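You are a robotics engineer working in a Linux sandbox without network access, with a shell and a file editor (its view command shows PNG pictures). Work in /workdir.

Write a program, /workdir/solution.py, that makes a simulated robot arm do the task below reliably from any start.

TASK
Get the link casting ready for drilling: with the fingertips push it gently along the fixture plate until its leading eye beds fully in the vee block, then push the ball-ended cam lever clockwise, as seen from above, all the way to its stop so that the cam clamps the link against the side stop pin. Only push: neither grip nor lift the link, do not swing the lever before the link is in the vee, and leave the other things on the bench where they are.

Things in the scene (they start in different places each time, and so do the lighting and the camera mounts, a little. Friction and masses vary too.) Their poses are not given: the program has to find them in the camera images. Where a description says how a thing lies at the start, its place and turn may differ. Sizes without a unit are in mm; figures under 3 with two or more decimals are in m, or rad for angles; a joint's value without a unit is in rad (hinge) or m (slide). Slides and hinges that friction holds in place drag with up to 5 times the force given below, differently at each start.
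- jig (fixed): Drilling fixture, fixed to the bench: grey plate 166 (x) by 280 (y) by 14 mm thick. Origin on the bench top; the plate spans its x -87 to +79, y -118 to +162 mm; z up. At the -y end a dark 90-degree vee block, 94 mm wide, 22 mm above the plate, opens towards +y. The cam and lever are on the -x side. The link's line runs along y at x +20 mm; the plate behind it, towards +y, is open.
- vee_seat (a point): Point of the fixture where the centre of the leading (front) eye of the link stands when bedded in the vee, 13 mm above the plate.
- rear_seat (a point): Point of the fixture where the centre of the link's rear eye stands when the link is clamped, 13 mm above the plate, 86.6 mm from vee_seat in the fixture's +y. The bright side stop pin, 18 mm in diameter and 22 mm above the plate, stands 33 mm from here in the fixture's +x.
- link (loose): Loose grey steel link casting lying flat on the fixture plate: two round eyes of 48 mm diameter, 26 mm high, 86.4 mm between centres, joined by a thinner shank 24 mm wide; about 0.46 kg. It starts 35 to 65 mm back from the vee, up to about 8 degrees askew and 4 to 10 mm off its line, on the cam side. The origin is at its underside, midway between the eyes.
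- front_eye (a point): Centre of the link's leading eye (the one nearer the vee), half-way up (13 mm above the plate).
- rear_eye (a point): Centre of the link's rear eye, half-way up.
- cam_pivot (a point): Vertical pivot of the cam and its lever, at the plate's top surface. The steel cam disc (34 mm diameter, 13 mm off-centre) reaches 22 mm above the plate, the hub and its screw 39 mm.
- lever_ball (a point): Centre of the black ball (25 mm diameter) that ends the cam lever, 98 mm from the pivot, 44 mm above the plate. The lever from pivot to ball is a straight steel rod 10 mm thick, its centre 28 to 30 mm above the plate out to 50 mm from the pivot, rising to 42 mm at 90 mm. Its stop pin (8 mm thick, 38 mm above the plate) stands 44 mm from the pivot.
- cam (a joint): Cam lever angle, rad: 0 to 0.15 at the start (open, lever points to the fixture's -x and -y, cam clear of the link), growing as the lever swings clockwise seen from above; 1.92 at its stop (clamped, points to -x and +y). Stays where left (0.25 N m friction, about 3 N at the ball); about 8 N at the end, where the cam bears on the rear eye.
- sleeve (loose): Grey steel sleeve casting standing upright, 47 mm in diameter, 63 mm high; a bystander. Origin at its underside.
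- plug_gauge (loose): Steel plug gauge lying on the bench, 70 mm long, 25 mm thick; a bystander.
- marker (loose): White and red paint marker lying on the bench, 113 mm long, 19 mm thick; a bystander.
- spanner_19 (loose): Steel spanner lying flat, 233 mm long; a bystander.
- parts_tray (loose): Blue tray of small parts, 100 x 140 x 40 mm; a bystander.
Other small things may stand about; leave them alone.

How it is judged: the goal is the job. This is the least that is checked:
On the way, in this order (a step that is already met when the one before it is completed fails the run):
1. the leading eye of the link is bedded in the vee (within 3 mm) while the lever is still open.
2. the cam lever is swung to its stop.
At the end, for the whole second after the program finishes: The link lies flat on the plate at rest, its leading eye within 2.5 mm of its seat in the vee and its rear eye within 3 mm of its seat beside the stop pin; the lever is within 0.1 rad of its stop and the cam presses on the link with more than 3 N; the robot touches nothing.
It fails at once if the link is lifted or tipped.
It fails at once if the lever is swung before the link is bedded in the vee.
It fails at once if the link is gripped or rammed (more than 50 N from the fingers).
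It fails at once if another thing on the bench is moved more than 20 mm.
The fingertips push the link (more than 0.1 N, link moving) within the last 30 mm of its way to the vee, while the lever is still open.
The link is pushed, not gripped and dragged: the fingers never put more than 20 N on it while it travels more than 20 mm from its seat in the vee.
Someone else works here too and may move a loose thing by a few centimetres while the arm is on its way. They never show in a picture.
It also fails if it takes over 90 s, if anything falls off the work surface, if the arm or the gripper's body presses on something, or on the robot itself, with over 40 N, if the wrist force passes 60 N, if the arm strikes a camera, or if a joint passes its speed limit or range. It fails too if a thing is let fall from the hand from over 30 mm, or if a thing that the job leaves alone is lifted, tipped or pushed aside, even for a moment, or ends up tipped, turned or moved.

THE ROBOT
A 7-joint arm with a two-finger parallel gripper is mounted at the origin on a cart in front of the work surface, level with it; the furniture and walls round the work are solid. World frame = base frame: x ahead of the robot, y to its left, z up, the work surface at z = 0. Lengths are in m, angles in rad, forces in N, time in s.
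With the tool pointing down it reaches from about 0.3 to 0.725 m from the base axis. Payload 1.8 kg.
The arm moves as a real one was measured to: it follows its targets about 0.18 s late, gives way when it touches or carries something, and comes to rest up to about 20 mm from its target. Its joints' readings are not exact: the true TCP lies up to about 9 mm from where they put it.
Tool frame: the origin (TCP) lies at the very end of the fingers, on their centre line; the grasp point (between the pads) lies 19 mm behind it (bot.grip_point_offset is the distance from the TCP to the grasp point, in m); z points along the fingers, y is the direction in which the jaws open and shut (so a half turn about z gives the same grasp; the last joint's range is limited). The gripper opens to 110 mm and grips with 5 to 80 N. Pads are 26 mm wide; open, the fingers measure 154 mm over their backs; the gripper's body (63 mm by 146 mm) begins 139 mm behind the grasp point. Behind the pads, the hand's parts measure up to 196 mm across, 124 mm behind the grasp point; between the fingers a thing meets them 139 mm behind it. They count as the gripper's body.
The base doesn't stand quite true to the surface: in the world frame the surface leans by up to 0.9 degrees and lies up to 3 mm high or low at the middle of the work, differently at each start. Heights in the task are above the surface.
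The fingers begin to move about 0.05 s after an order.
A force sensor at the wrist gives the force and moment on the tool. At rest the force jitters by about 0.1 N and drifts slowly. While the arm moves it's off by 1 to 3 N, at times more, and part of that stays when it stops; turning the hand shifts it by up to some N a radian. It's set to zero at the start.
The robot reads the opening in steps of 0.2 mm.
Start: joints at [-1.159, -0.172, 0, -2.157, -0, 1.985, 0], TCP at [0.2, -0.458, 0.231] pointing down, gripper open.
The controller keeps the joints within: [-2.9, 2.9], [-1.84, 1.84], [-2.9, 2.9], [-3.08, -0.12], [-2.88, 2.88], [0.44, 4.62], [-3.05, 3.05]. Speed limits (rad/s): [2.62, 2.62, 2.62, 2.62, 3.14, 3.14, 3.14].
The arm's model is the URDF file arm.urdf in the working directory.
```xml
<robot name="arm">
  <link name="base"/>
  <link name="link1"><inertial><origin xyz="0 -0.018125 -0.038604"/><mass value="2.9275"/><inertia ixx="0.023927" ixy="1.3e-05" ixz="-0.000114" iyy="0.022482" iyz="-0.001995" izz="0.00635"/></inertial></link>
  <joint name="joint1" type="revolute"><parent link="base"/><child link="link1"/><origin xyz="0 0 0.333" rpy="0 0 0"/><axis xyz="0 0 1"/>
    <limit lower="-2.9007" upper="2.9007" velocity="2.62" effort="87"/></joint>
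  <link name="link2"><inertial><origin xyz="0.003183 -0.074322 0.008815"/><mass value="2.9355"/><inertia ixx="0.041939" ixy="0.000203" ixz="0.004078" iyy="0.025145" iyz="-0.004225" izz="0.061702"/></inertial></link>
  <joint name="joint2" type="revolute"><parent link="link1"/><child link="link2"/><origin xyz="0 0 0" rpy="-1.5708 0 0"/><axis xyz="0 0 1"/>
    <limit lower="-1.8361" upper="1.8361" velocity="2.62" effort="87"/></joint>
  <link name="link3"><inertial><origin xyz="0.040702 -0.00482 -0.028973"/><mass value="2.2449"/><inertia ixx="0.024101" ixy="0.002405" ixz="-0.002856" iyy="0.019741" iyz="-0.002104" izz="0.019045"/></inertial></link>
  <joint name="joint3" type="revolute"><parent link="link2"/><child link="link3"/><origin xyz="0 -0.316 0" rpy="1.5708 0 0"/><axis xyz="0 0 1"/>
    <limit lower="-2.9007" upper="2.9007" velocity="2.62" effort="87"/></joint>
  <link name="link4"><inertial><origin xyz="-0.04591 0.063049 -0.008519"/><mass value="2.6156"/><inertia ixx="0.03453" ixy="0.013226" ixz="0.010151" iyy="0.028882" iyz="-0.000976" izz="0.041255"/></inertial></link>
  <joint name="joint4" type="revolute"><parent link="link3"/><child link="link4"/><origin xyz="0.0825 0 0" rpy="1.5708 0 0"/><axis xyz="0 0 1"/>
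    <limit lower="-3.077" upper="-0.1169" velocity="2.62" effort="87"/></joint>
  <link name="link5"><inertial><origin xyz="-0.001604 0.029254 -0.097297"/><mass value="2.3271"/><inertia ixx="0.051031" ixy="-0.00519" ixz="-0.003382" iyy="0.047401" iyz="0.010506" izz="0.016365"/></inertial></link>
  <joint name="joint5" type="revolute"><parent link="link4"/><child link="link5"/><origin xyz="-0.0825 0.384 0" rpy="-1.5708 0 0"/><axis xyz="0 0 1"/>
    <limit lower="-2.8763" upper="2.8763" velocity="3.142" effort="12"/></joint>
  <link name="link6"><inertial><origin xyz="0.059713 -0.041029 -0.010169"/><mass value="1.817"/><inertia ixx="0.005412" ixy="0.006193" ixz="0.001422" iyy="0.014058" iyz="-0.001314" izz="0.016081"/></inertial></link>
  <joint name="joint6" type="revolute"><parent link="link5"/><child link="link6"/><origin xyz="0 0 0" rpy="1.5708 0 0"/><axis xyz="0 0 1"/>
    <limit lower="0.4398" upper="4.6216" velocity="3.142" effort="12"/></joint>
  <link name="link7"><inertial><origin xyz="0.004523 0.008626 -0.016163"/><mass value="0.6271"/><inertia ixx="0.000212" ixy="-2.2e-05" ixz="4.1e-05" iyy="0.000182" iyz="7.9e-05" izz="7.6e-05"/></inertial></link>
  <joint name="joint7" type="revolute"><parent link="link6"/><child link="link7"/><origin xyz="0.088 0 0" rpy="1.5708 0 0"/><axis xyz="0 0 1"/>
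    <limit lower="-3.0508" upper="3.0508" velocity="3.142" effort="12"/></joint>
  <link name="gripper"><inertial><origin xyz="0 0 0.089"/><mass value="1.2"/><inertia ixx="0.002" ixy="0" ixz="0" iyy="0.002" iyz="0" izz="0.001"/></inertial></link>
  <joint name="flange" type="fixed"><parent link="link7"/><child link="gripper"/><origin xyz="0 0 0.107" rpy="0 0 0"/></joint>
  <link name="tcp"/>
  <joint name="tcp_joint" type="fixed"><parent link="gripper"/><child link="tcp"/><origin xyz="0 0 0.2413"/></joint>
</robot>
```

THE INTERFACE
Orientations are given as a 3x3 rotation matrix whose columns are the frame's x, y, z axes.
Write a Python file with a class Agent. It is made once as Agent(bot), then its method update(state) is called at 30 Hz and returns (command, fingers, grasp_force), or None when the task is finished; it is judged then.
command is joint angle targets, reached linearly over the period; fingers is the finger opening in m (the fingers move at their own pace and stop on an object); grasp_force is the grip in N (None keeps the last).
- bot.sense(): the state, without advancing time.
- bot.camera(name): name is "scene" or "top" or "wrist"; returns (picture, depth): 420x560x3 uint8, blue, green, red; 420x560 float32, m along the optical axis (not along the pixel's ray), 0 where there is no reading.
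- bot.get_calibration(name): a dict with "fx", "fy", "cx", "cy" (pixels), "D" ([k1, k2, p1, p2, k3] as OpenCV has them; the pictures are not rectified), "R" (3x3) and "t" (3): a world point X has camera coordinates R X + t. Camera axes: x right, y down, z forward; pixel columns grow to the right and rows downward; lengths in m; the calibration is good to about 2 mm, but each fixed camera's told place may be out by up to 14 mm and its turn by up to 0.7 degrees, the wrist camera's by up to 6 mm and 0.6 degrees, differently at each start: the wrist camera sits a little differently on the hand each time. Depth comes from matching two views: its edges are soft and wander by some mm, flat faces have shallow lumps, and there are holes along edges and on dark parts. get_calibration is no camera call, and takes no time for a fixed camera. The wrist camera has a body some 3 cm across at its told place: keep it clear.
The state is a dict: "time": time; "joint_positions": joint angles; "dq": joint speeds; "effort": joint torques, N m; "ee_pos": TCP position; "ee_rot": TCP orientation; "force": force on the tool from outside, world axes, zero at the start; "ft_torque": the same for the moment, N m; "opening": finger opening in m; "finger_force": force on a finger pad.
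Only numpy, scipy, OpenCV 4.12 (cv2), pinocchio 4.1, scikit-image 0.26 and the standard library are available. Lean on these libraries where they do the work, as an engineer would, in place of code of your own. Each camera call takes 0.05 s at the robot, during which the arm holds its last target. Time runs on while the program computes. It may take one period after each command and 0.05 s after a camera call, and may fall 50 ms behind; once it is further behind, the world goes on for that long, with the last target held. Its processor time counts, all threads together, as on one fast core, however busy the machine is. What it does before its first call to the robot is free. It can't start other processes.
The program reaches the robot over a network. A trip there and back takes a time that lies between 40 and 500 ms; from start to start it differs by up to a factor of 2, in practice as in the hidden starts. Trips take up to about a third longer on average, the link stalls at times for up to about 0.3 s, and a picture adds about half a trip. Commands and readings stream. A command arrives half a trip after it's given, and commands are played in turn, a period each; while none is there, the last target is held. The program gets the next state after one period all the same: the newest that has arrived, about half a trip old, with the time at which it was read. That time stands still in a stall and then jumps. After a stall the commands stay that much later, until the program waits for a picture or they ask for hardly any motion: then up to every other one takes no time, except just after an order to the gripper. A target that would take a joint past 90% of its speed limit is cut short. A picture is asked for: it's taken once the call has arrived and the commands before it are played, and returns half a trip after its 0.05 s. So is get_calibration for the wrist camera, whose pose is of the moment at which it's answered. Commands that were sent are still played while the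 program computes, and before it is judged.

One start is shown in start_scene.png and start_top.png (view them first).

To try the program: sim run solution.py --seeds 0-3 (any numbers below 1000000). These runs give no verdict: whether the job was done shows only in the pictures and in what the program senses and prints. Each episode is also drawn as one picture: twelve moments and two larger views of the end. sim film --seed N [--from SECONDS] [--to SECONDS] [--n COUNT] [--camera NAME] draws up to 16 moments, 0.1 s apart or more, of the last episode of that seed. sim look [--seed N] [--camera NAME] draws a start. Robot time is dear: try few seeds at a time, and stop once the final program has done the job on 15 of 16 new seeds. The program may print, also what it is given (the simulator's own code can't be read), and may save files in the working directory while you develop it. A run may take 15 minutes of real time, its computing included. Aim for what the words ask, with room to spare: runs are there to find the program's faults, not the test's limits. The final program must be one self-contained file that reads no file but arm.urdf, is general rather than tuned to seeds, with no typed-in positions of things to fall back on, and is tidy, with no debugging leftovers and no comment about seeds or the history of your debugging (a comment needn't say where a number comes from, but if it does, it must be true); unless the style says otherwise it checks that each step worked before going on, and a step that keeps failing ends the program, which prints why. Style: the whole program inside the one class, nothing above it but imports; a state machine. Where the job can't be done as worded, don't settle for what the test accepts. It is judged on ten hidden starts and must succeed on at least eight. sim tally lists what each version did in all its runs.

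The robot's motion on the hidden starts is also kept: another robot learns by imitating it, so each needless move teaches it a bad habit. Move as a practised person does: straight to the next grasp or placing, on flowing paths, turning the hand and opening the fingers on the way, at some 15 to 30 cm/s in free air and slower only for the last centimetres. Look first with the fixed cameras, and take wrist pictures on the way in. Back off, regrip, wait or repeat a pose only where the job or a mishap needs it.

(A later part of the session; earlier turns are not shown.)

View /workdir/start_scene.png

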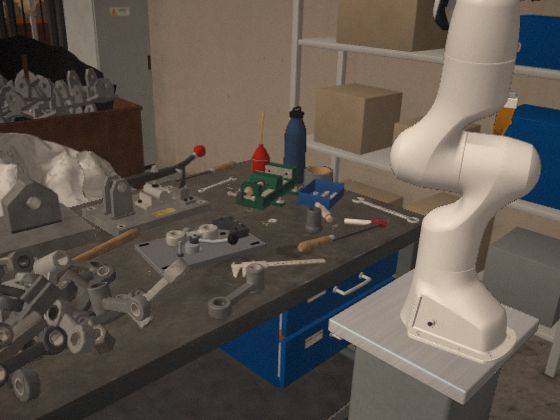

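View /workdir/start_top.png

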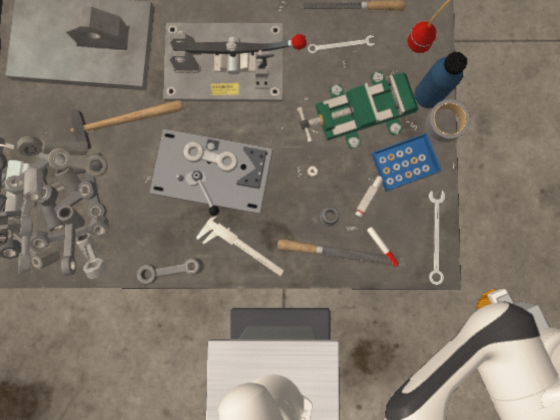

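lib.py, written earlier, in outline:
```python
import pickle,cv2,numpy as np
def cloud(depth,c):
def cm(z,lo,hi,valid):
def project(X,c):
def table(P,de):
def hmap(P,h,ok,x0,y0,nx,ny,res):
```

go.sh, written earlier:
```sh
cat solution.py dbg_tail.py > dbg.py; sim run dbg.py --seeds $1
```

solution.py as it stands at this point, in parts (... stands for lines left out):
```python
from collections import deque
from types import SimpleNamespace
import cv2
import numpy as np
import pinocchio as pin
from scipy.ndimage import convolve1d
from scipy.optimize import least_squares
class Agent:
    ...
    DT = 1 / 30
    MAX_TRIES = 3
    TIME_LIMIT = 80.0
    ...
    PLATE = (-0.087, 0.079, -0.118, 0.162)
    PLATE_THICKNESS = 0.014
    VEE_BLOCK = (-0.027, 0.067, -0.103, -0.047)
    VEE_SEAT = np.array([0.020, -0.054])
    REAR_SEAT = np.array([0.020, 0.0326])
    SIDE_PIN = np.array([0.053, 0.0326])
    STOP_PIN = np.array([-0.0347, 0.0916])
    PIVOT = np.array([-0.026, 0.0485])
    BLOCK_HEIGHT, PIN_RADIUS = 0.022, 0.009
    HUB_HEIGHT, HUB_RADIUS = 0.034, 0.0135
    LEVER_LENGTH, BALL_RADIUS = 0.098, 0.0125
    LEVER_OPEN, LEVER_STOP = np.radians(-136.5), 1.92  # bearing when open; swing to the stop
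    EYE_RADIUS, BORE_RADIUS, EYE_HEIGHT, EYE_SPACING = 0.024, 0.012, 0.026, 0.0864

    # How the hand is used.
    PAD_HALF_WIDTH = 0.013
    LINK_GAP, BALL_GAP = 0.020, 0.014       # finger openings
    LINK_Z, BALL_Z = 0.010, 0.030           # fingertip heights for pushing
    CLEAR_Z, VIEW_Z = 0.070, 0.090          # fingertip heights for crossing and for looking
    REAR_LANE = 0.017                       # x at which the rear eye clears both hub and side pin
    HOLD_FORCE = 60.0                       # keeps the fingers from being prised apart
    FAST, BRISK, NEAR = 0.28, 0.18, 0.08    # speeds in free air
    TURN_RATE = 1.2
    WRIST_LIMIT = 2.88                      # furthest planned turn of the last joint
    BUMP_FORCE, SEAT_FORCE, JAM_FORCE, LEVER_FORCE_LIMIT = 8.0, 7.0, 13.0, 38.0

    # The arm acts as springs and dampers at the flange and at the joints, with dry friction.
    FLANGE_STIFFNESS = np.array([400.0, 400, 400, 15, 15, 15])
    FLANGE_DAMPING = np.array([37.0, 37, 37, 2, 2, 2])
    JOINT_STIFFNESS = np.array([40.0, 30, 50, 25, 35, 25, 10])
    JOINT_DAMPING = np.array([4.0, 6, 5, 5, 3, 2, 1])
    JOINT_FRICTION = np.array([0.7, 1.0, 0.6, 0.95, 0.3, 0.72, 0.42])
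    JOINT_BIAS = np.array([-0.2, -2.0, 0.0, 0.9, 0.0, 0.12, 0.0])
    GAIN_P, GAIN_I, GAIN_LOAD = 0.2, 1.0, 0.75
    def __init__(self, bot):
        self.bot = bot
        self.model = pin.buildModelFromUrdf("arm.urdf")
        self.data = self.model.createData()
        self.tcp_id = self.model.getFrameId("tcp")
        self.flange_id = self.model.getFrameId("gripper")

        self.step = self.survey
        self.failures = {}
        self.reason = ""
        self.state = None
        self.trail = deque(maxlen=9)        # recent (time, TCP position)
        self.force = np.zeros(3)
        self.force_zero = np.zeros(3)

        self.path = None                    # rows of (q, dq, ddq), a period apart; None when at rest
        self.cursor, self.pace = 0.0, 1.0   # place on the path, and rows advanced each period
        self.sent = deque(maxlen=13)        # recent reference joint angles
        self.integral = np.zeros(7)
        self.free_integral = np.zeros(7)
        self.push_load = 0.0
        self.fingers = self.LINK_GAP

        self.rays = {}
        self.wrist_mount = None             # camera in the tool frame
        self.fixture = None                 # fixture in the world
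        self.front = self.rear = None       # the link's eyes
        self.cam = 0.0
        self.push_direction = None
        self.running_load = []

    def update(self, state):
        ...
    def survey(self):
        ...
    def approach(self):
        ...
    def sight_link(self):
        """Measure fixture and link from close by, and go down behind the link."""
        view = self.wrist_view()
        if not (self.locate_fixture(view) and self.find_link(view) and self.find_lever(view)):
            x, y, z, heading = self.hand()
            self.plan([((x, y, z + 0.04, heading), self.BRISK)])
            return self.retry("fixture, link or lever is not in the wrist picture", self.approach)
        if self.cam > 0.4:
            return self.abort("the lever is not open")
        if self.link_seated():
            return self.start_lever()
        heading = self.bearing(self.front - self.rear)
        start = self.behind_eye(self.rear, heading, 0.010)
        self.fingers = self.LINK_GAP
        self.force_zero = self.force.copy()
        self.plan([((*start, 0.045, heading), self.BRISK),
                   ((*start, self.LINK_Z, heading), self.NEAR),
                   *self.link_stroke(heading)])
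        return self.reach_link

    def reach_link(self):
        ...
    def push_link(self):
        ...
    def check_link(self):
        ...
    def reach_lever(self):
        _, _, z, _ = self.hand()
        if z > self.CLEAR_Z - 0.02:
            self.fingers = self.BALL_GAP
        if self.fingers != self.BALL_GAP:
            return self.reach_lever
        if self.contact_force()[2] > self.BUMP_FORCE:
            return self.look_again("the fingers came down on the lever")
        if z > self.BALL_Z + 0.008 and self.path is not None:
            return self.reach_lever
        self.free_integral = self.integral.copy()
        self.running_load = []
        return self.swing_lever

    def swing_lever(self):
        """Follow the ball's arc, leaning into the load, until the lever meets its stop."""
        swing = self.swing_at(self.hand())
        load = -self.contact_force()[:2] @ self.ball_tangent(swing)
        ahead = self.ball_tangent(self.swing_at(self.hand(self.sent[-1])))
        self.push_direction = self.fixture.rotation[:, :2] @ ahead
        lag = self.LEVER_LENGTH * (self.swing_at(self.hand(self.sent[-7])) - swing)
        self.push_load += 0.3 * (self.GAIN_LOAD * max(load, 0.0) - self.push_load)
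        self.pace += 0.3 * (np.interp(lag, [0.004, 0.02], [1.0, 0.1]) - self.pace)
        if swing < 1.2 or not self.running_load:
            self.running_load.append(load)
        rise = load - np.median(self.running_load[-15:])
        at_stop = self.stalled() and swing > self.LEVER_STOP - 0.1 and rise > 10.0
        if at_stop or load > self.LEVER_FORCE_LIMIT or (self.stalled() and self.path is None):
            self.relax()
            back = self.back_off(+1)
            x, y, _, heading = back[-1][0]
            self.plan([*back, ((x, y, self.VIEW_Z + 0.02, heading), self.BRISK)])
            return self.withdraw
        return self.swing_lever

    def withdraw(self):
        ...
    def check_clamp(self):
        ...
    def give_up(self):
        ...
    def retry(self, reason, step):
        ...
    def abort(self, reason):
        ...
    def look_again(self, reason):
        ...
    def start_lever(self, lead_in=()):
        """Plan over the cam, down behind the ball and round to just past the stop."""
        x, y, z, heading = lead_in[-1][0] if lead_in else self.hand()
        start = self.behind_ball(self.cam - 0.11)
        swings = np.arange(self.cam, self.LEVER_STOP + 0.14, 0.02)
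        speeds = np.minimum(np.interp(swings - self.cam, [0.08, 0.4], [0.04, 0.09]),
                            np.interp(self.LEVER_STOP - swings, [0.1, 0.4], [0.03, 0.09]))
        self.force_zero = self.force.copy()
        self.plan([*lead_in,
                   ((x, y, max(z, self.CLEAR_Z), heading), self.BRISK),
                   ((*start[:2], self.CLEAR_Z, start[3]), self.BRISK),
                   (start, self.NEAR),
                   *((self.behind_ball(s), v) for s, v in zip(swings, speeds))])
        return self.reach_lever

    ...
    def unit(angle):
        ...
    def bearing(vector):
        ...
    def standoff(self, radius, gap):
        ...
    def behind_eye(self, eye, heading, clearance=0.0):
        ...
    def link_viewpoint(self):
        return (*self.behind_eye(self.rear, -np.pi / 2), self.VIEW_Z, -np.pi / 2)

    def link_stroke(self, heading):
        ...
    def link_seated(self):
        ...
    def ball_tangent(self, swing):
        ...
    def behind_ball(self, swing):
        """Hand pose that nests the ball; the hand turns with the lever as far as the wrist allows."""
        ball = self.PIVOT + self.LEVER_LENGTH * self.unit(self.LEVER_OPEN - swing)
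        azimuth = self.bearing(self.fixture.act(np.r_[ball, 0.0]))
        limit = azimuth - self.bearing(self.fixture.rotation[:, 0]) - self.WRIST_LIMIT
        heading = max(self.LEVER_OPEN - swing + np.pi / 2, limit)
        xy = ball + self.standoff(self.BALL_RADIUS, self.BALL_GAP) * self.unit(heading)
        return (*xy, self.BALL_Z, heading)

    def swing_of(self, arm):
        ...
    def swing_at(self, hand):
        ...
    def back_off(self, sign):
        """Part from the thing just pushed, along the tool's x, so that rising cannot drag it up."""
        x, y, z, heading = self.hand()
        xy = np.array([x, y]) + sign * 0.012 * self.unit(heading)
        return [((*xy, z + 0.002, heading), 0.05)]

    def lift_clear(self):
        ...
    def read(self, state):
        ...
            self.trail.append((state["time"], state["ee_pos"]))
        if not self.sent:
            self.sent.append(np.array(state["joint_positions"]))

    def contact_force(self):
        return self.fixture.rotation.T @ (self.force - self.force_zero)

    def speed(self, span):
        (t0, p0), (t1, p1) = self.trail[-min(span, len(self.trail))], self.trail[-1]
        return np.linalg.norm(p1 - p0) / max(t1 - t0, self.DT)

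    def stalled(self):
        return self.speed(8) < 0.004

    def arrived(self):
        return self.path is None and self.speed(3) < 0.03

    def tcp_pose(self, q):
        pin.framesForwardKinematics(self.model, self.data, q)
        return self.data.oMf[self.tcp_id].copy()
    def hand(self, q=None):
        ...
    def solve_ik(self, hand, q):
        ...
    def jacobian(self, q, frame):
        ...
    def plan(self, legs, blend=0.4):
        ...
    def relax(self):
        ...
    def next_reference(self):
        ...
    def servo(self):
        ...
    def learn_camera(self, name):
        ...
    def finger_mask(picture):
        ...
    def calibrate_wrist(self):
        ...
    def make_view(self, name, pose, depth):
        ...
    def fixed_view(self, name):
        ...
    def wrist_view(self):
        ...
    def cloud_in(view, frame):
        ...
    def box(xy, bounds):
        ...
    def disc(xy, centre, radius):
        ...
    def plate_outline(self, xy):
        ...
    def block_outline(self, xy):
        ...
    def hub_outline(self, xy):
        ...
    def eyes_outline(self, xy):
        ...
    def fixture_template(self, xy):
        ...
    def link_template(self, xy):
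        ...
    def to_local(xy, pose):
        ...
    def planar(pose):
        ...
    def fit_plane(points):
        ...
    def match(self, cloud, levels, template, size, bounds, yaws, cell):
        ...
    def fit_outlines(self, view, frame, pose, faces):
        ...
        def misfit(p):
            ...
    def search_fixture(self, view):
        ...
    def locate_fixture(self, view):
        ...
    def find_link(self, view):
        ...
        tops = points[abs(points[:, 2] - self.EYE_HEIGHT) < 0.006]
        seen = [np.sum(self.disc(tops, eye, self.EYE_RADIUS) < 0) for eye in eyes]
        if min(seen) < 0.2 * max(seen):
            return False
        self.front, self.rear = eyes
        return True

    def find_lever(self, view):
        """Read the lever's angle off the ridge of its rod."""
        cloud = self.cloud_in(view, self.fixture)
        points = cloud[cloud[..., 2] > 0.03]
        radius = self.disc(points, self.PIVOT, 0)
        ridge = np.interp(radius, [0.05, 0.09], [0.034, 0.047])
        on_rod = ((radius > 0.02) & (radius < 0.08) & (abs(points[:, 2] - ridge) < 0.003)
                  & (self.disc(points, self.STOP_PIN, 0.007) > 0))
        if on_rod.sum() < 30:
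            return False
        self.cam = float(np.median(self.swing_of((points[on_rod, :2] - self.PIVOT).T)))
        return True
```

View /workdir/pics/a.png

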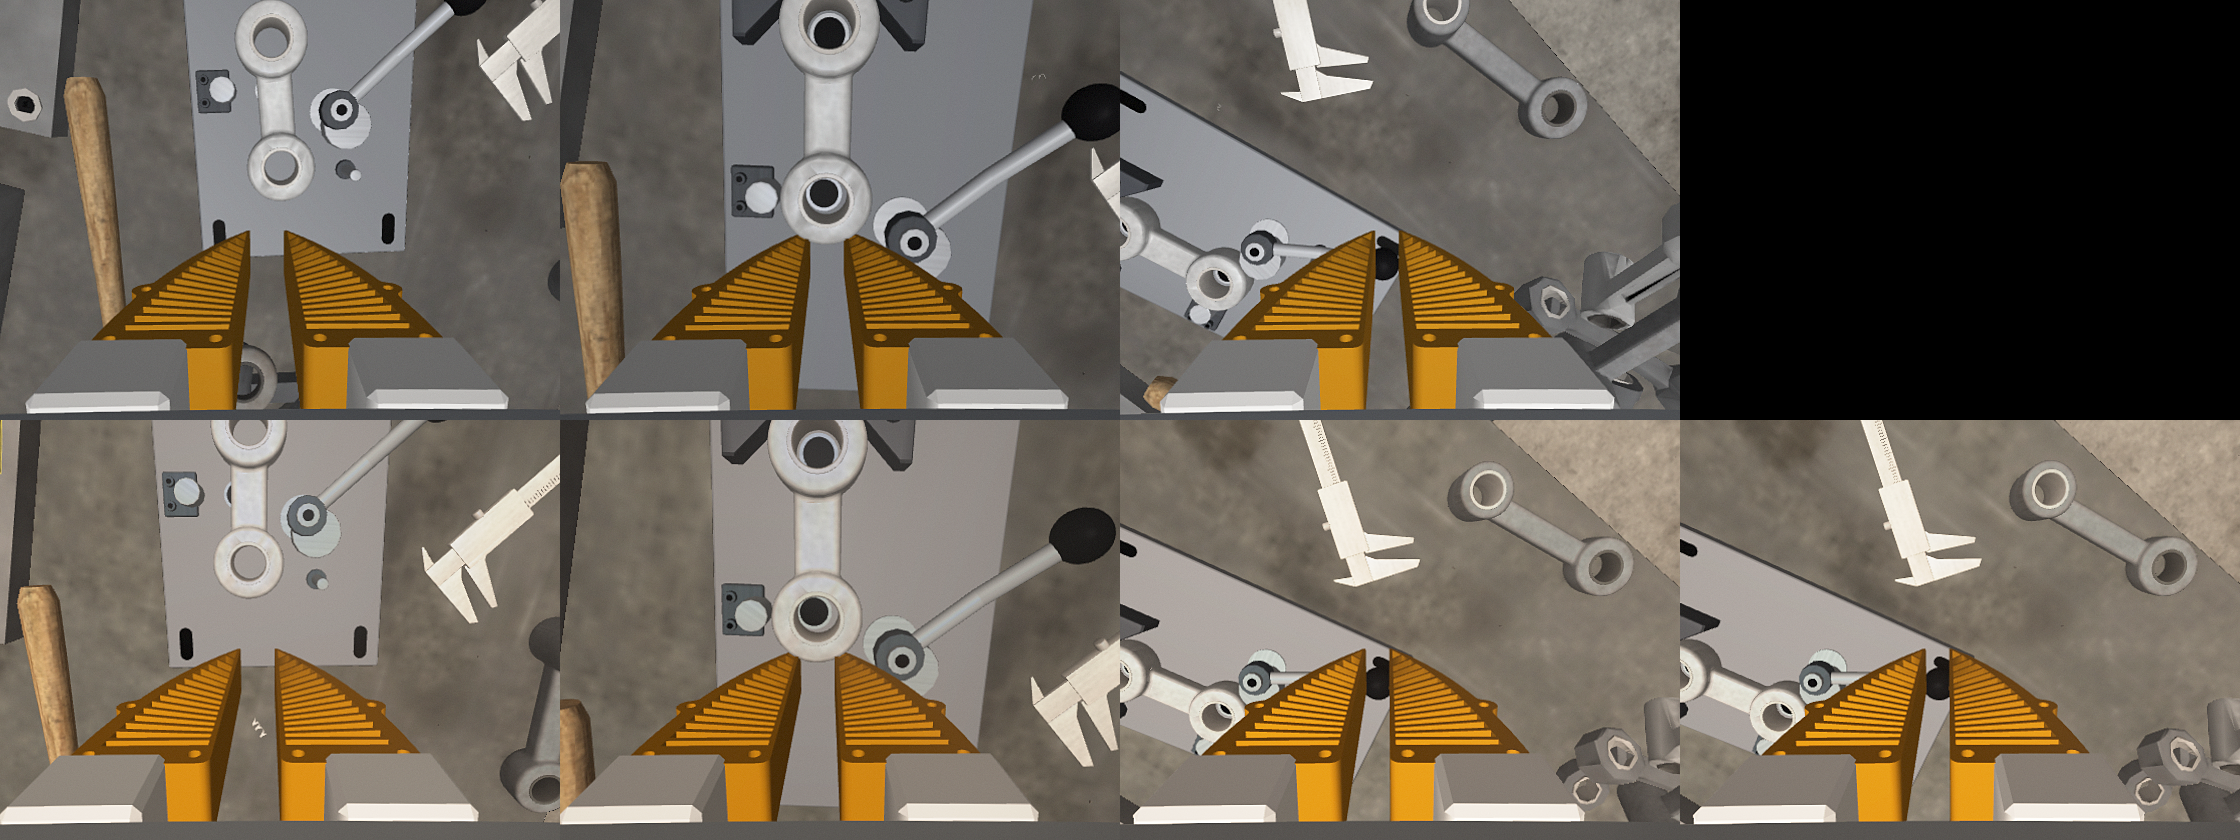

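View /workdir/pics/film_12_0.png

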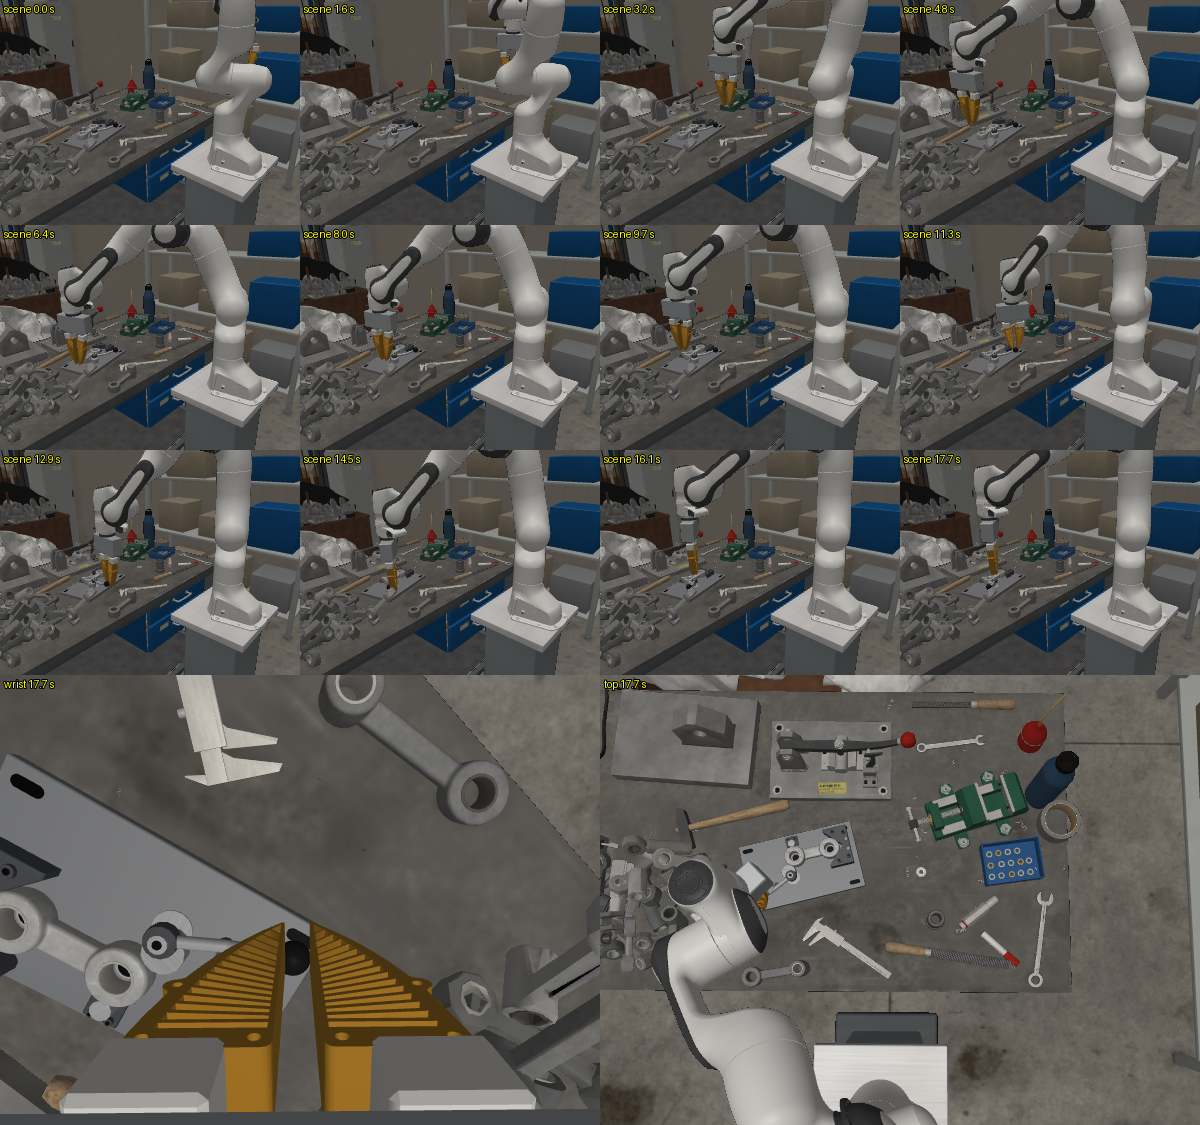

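```bash
cd /workdir; cat > replay.py <<'E'
import pickle,sys,numpy as np,cv2,pinocchio as pin
from solution import Agent
from lib import grid,cm
np.set_printoptions(suppress=True,linewidth=200,precision=1)
class Bot:
    def __init__(s,rec): s.r=list(rec)
    def pop(s,k): r=s.r.pop(0); assert r[0]==k; return r[-1]
    def camera(s,n): s.last=s.pop('camera'); return s.last
    def get_calibration(s,n): return s.pop('cal')
    def sense(s): return s.pop('sense')
rows=[]
for f in sys.argv[1:]:
    L,rec=pickle.load(open(f,'rb')); b=Bot(rec); a=Agent(b); a.read(L[0]['st']); a.calibrate_wrist(); v=a.fixed_view('top'); a.search_fixture(v); a.find_link(v); c=rec[0][2]; r=[]
    while b.r:
        v=a.wrist_view(); ok=a.locate_fixture(v),a.find_link(v),a.find_lever(v); print(f,ok,a.front*1e3,a.rear*1e3,'%.3f'%a.cam)
        if len(r)<3:
            y,x=np.mgrid[:600,:480]/2500; T=v.pose.actInv(a.fixture); X=np.dstack([x-.13,y-.07,0*x+float(__import__('os').environ.get('Z',.044))])@T.rotation.T+T.translation
            n=X[...,:2]/X[...,2:]; n=n*(1+c['D'][0]*(n**2).sum(-1,keepdims=True)); uv=(n*c['fx']+[c['cx'],c['cy']]).astype(np.float32)
            im=cv2.remap(b.last[0],uv[...,0],uv[...,1],cv2.INTER_CUBIC); px=lambda p:tuple(np.round((p+[.13,.07])*2500).astype(int))
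            ball=a.PIVOT+.098*a.unit(a.LEVER_OPEN-a.cam); cv2.circle(im,px(ball),31,(0,0,255)); cv2.line(im,px(a.PIVOT),px(ball),(0,0,255)); cv2.circle(im,px(a.PIVOT+.098*a.unit(a.LEVER_OPEN-1.92)),31,(0,255,0))
            r.append(grid(im,-130,-70,.4,1,20))
    rows.append(np.hstack(r+[r[0]*0]*(3-len(r))))
cv2.imwrite('pics/a.png',np.vstack(rows))
E
python replay.py data/r8876.pkl data/r5931.pkl
```

View /workdir/pics/a.png

```text
data/r8876.pkl (True, True, True) [18.3  1.3] [13.4 87.6] 0.032
data/r8876.pkl (True, True, True) [ 19.9 -54.7] [18.2 31.7] 0.016
data/r8876.pkl (True, True, True) [ 19.1 -54.4] [19.8 32. ] 1.857
data/r5931.pkl (True, True, True) [10.8 -6.5] [12.8 79.8] 0.070
data/r5931.pkl (True, True, True) [ 19.7 -54.6] [17.1 31.7] 0.040
data/r5931.pkl (True, True, True) [ 19.3 -53.7] [19.9 32.7] 1.825
data/r5931.pkl (True, True, True) [ 19.2 -53.8] [19.9 32.6] 1.811
data/r5931.pkl (True, True, True) [ 19.1 -54. ] [19.9 32.4] 1.808
```

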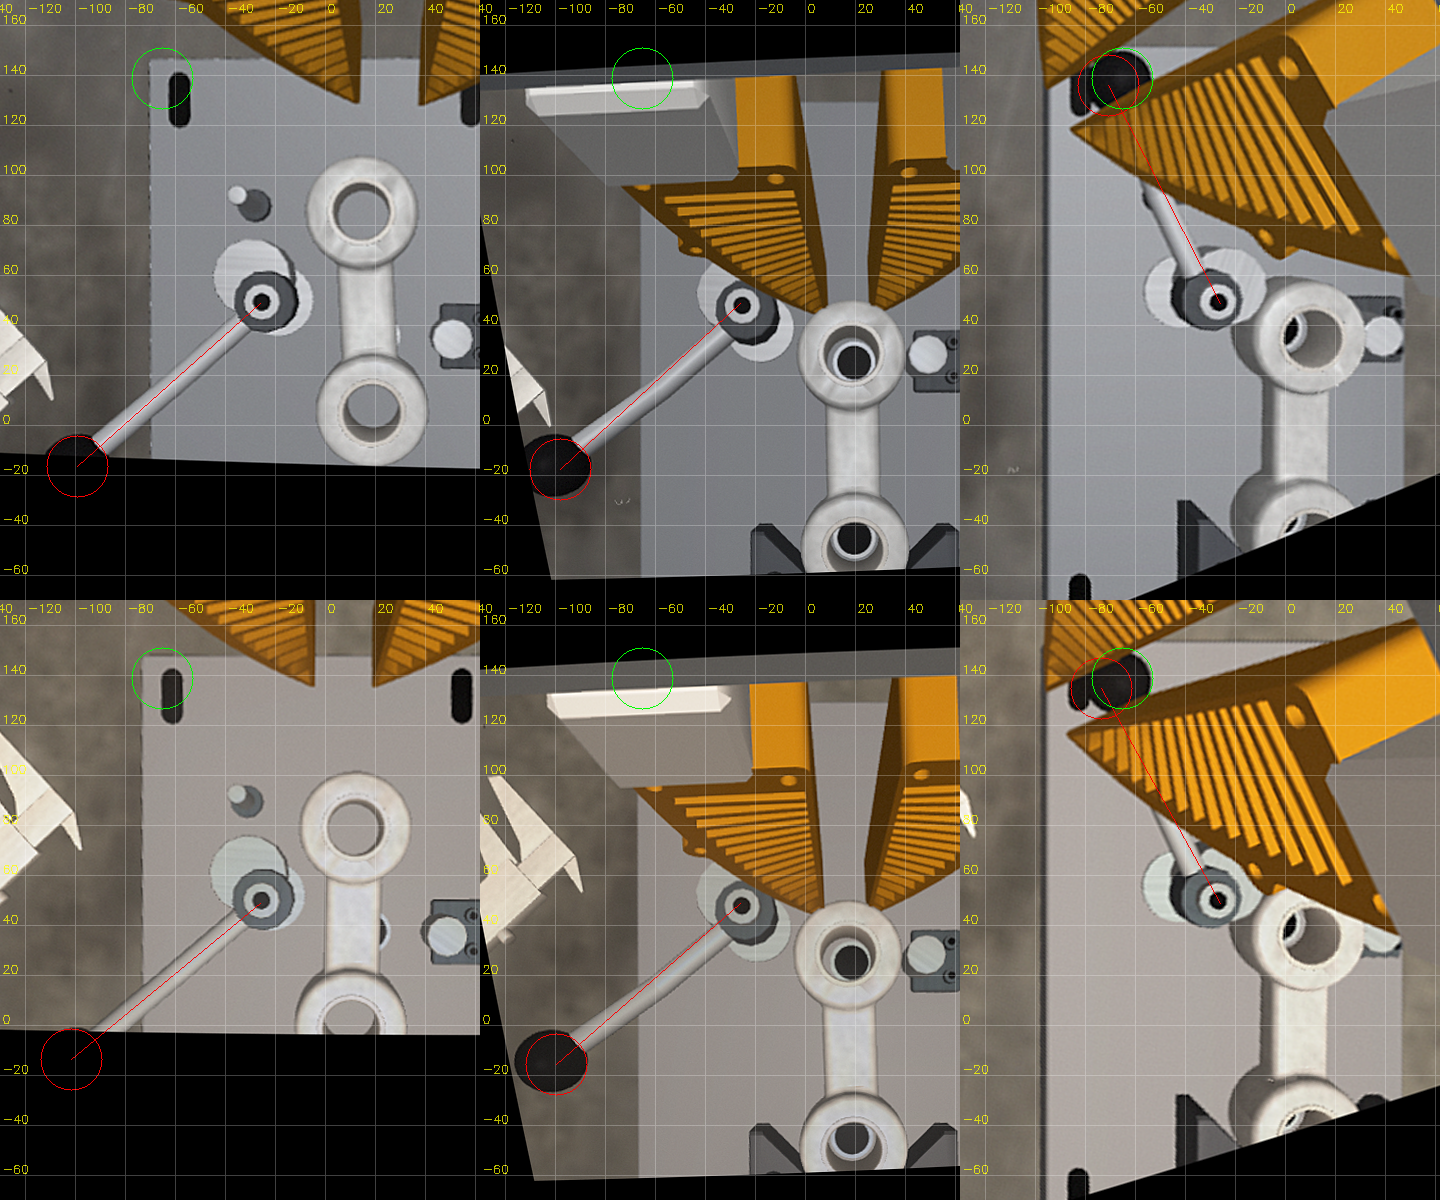

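```bash
cd /workdir; python - <<'E'
s=open('solution.py').read()
def rep(a,b,n=1):
    global s
    assert s.count(a)==n,(a,s.count(a))
    s=s.replace(a,b)
i=s.index('    def find_lever')
s=s[:i]+'''    def find_lever(self, view):
        """Read the lever's angle off its rod, carrying the lines of sight on to the rod's axis."""
        cloud = self.cloud_in(view, self.fixture)
        points = cloud[cloud[..., 2] > 0.03]
        radius = self.disc(points, self.PIVOT, 0)
        above_axis = points[:, 2] - np.interp(radius, [0.05, 0.09], [0.029, 0.042])
        on_rod = ((radius > 0.025) & (radius < 0.08) & (above_axis > 0) & (above_axis < 0.008)
                  & (self.disc(points, self.STOP_PIN, 0.007) > 0))
        if on_rod.sum() < 60:
            return False
        sight = points[on_rod] - self.fixture.actInv(view.pose).translation
        axis = points[on_rod] - sight * (above_axis[on_rod] / sight[:, 2])[:, None]
        self.cam = float(np.median(self.swing_of((axis[:, :2] - self.PIVOT).T)))
        return True
'''
rep('''        self.force_zero = self.force.copy()
        self.plan([*lead_in,''','''        past = self.behind_ball(self.LEVER_STOP) + np.r_[0.03 * self.ball_tangent(self.LEVER_STOP), 0, 0]
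        self.plan([*lead_in,''')
rep("zip(swings, speeds))])","zip(swings, speeds)),\n                   (past, 0.03)])")
rep("np.arange(self.cam, self.LEVER_STOP + 0.14, 0.02)","np.arange(self.cam, self.LEVER_STOP, 0.02)")
rep("        return (*xy, self.BALL_Z, heading)","        return np.r_[xy, self.BALL_Z, heading]")
rep("        self.running_load = []\n        return self.swing_lever","        return self.swing_lever")
rep('''        if swing < 1.2 or not self.running_load:
            self.running_load.append(load)
        rise = load - np.median(self.running_load[-15:])
        at_stop = self.stalled() and swing > self.LEVER_STOP - 0.1 and rise > 10.0
''','''        if swing < self.LEVER_STOP - 0.6:  # the cam is still clear of the link
            self.lever_drag += 0.1 * (load - self.lever_drag)
        at_stop = swing > self.LEVER_STOP - 0.06 and load > self.lever_drag + self.STOP_FORCE
''')
rep("        self.running_load = []\n","        self.lever_drag = 0.0\n")
rep("    BUMP_FORCE, SEAT_FORCE, JAM_FORCE, LEVER_FORCE_LIMIT = 8.0, 7.0, 13.0, 38.0\n",
"""    BUMP_FORCE = 6.0                        # from below, on the way down
    SEAT_FORCE, JAM_FORCE = 5.0, 12.0       # on the link: when it has stopped; at any time
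    STOP_FORCE, LEVER_FORCE_LIMIT = 11.0, 36.0  # on the ball: over and above its drag; in all
""")
rep('''            back = self.back_off(+1)
            x, y, _, heading = back[-1][0]
            self.plan([*back, ((x, y, self.VIEW_Z + 0.02, heading), self.BRISK)])
''','''            self.plan([*self.back_off(+1), (self.CLAMP_VIEWPOINT, self.BRISK)])
''')
rep("    REAR_LANE =","    CLAMP_VIEWPOINT = (-0.085, 0.095, 0.125, -1.9)  # shows the closed lever and both eyes\n    REAR_LANE =")
rep("0.070, 0.090 ","0.070, 0.095 ")
rep('''        return not self.path''' if False else '''        return self.path is None and self.speed(3) < 0.03
''','''        return self.path is None or self.cursor > len(self.path) - 4
''')
rep('''    def speed(self, span):
        (t0, p0), (t1, p1) = self.trail[-min(span, len(self.trail))], self.trail[-1]
        return np.linalg.norm(p1 - p0) / max(t1 - t0, self.DT)

    def stalled(self):
        return self.speed(8) < 0.004
''','''    def stalled(self):
        (t0, p0), (t1, p1) = self.trail[0], self.trail[-1]
        return np.linalg.norm(p1 - p0) < 0.005 * (t1 - t0)
''')
rep("deque(maxlen=9)  ","deque(maxlen=8)  ")
rep('''            x, y, z, heading = self.hand()
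            self.plan([((x, y, z + 0.04, heading), self.BRISK)])
''','''            x, y, _, heading = self.link_viewpoint()
            self.plan([((x, y, self.hand()[2] + 0.06, heading), self.BRISK)])
''')
rep("return (*self.behind_eye(self.rear, -np.pi / 2), self.VIEW_Z, -np.pi / 2)","return self.rear[0], self.rear[1] + 0.03, self.VIEW_Z, -np.pi / 2")
rep("sign * 0.012 * self.unit(heading)","sign * 0.010 * self.unit(heading)")
rep("z + 0.002, heading), 0.05)]","z + 0.002, heading), 0.06)]")
open('solution.py','w').write(s)
E
python replay.py data/r8876.pkl data/r5931.pkl; sh go.sh 2-5
```

```text
data/r8876.pkl (True, True, True) [18.3  1.3] [13.4 87.6] 0.042
data/r8876.pkl (True, True, True) [ 19.9 -54.7] [18.2 31.7] 0.050
data/r8876.pkl (True, True, True) [ 19.1 -54.4] [19.8 32. ] 1.890
data/r5931.pkl (True, True, True) [10.8 -6.5] [12.8 79.8] 0.072
data/r5931.pkl (True, True, True) [ 19.7 -54.6] [17.1 31.7] 0.071
data/r5931.pkl (True, True, False) [ 19.3 -53.7] [19.9 32.7] 0.071
data/r5931.pkl (True, True, False) [ 19.2 -53.8] [19.9 32.6] 0.071
data/r5931.pkl (True, True, False) [ 19.1 -54. ] [19.9 32.4] 0.071
seed 2: ran (17.37 s, 0.35 s of it while the program computed)
  peaks (forces smoothed over 0.04 s; joint_speed as a share of its limit): {'wrist_N': 24.98, 'joint_speed': 0.36}
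  printed:
    0.0 survey>approach fx [572.9 115.8  25. ] -12.0 front [12.3 -0.3] rear [10.8 86.1] cam 0.000
    4.2 sight_link>reach_link fx [562.4 103.2  18.9] -12.3 front [8.5 2.9] rear [18.1 88.8] cam 0.027
    8.0 push_link>check_link hand [ 16.7  68.5   9.9 -88.1] F [ 0.7  5.2 -1.8] swing 3.098
    8.1 check_link>reach_lever fx [562.8 104.4  17.5] -12.1 front [ 19.9 -54.7] rear [19.  31.7] cam 0.033
    14.6 swing_lever>withdraw hand [ -82.4  121.7   30.6 -126.8] F [-17.4  -4.2   7.2] swing 1.898
    Done: the link is in the vee and clamped.
    15.6 check_clamp>END fx [561.9 104.5  19.8] -11.9 front [ 19.6 -55.3] rear [19.6 31.1] cam 1.903
    data/r5776.pkl
seed 3: ran (16.92 s, 0.4 s of it while the program computed)
  peaks (forces smoothed over 0.04 s; joint_speed as a share of its limit): {'wrist_N': 25.84, 'joint_speed': 0.38}
  printed:
    0.0 survey>approach fx [593.8 109.1  18.5] 0.0 front [ 1.3 -7.8] rear [13.5 77.7] cam 0.000
    4.0 sight_link>reach_link fx [595.6 111.9  17.7] 2.1 front [ 6.8 -6.3] rear [13.8 79.8] cam 0.100
    7.5 push_link>check_link hand [ 16.4  67.5   9.2 -87.9] F [ 0.2  5.  -1.8] swing 3.106
    7.5 check_link>reach_lever fx [595.1 112.9  17. ] 2.2 front [ 20.  -54.7] rear [18.3 31.7] cam 0.099
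    14.0 swing_lever>withdraw hand [ -81.5  126.9   30.2 -141.3] F [-19.6  -3.6   6.9] swing 1.949
    Done: the link is in the vee and clamped.
    14.9 check_clamp>END fx [594.7 112.7  18. ] 2.3 front [ 19.7 -55.2] rear [19.7 31.2] cam 1.915
    data/r9081.pkl
seed 4: ran (16.66 s, 0.3 s of it while the program computed)
  peaks (forces smoothed over 0.04 s; joint_speed as a share of its limit): {'wrist_N': 24.7, 'joint_speed': 0.34}
  printed:
    0.0 survey>approach fx [580.1  46.    5.1] -12.0 front [ 8.  -8.9] rear [23.9 76.1] cam 0.000
    3.9 sight_link>reach_link fx [594.8  29.9  18.8] -12.0 front [10.2 -7.7] rear [17.4 78.4] cam 0.118
    7.7 push_link>check_link hand [ 16.1  67.    9.1 -88. ] F [ 0.1  5.2 -1.9] swing 3.109
    7.7 check_link>reach_lever fx [594.5  31.   17.8] -11.9 front [ 19.9 -54.9] rear [18.2 31.5] cam 0.120
    13.9 swing_lever>withdraw hand [ -81.8  124.6   31.  -134.6] F [-18.9  -4.4   7. ] swing 1.928
    Done: the link is in the vee and clamped.
    15.0 check_clamp>END fx [594.8  31.2  20.7] -11.4 front [ 19.6 -55.4] rear [19.7 31. ] cam 1.916
    data/r6011.pkl
seed 5: ran (17.98 s, 0.3 s of it while the program computed)
  peaks (forces smoothed over 0.04 s; joint_speed as a share of its limit): {'wrist_N': 25.5, 'joint_speed': 0.39}
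  printed:
    0.0 survey>approach fx [594.  122.8   5.2] -8.0 front [ 8.  -5.9] rear [ 8.2 80.5] cam 0.000
    4.3 sight_link>reach_link fx [593.1 115.2  18.1] -6.8 front [ 5.4 -7. ] rear [15.2 78.8] cam -0.004
    7.9 push_link>check_link hand [ 16.2  67.9   9.7 -88. ] F [ 0.   5.1 -2.1] swing 3.099
    7.9 check_link>reach_lever fx [594.  116.3  17.3] -6.7 front [ 20.1 -54.7] rear [17.6 31.6] cam -0.004
    15.2 swing_lever>withdraw hand [ -83.1  123.    30.9 -132.2] F [-17.   -5.2   7.7] swing 1.907
    Done: the link is in the vee and clamped.
    16.2 check_clamp>END fx [593.4 116.   19.9] -6.1 front [ 19.6 -55.5] rear [19.5 30.9] cam 1.905
    data/r2830.pkl
seed 2 drawn, picture: /workdir/pics/film_16_2.png
seed 3 drawn, picture: /workdir/pics/film_16_3.png
seed 4 drawn, picture: /workdir/pics/film_16_4.png
seed 5 drawn, picture: /workdir/pics/film_16_5.png
4 run
```

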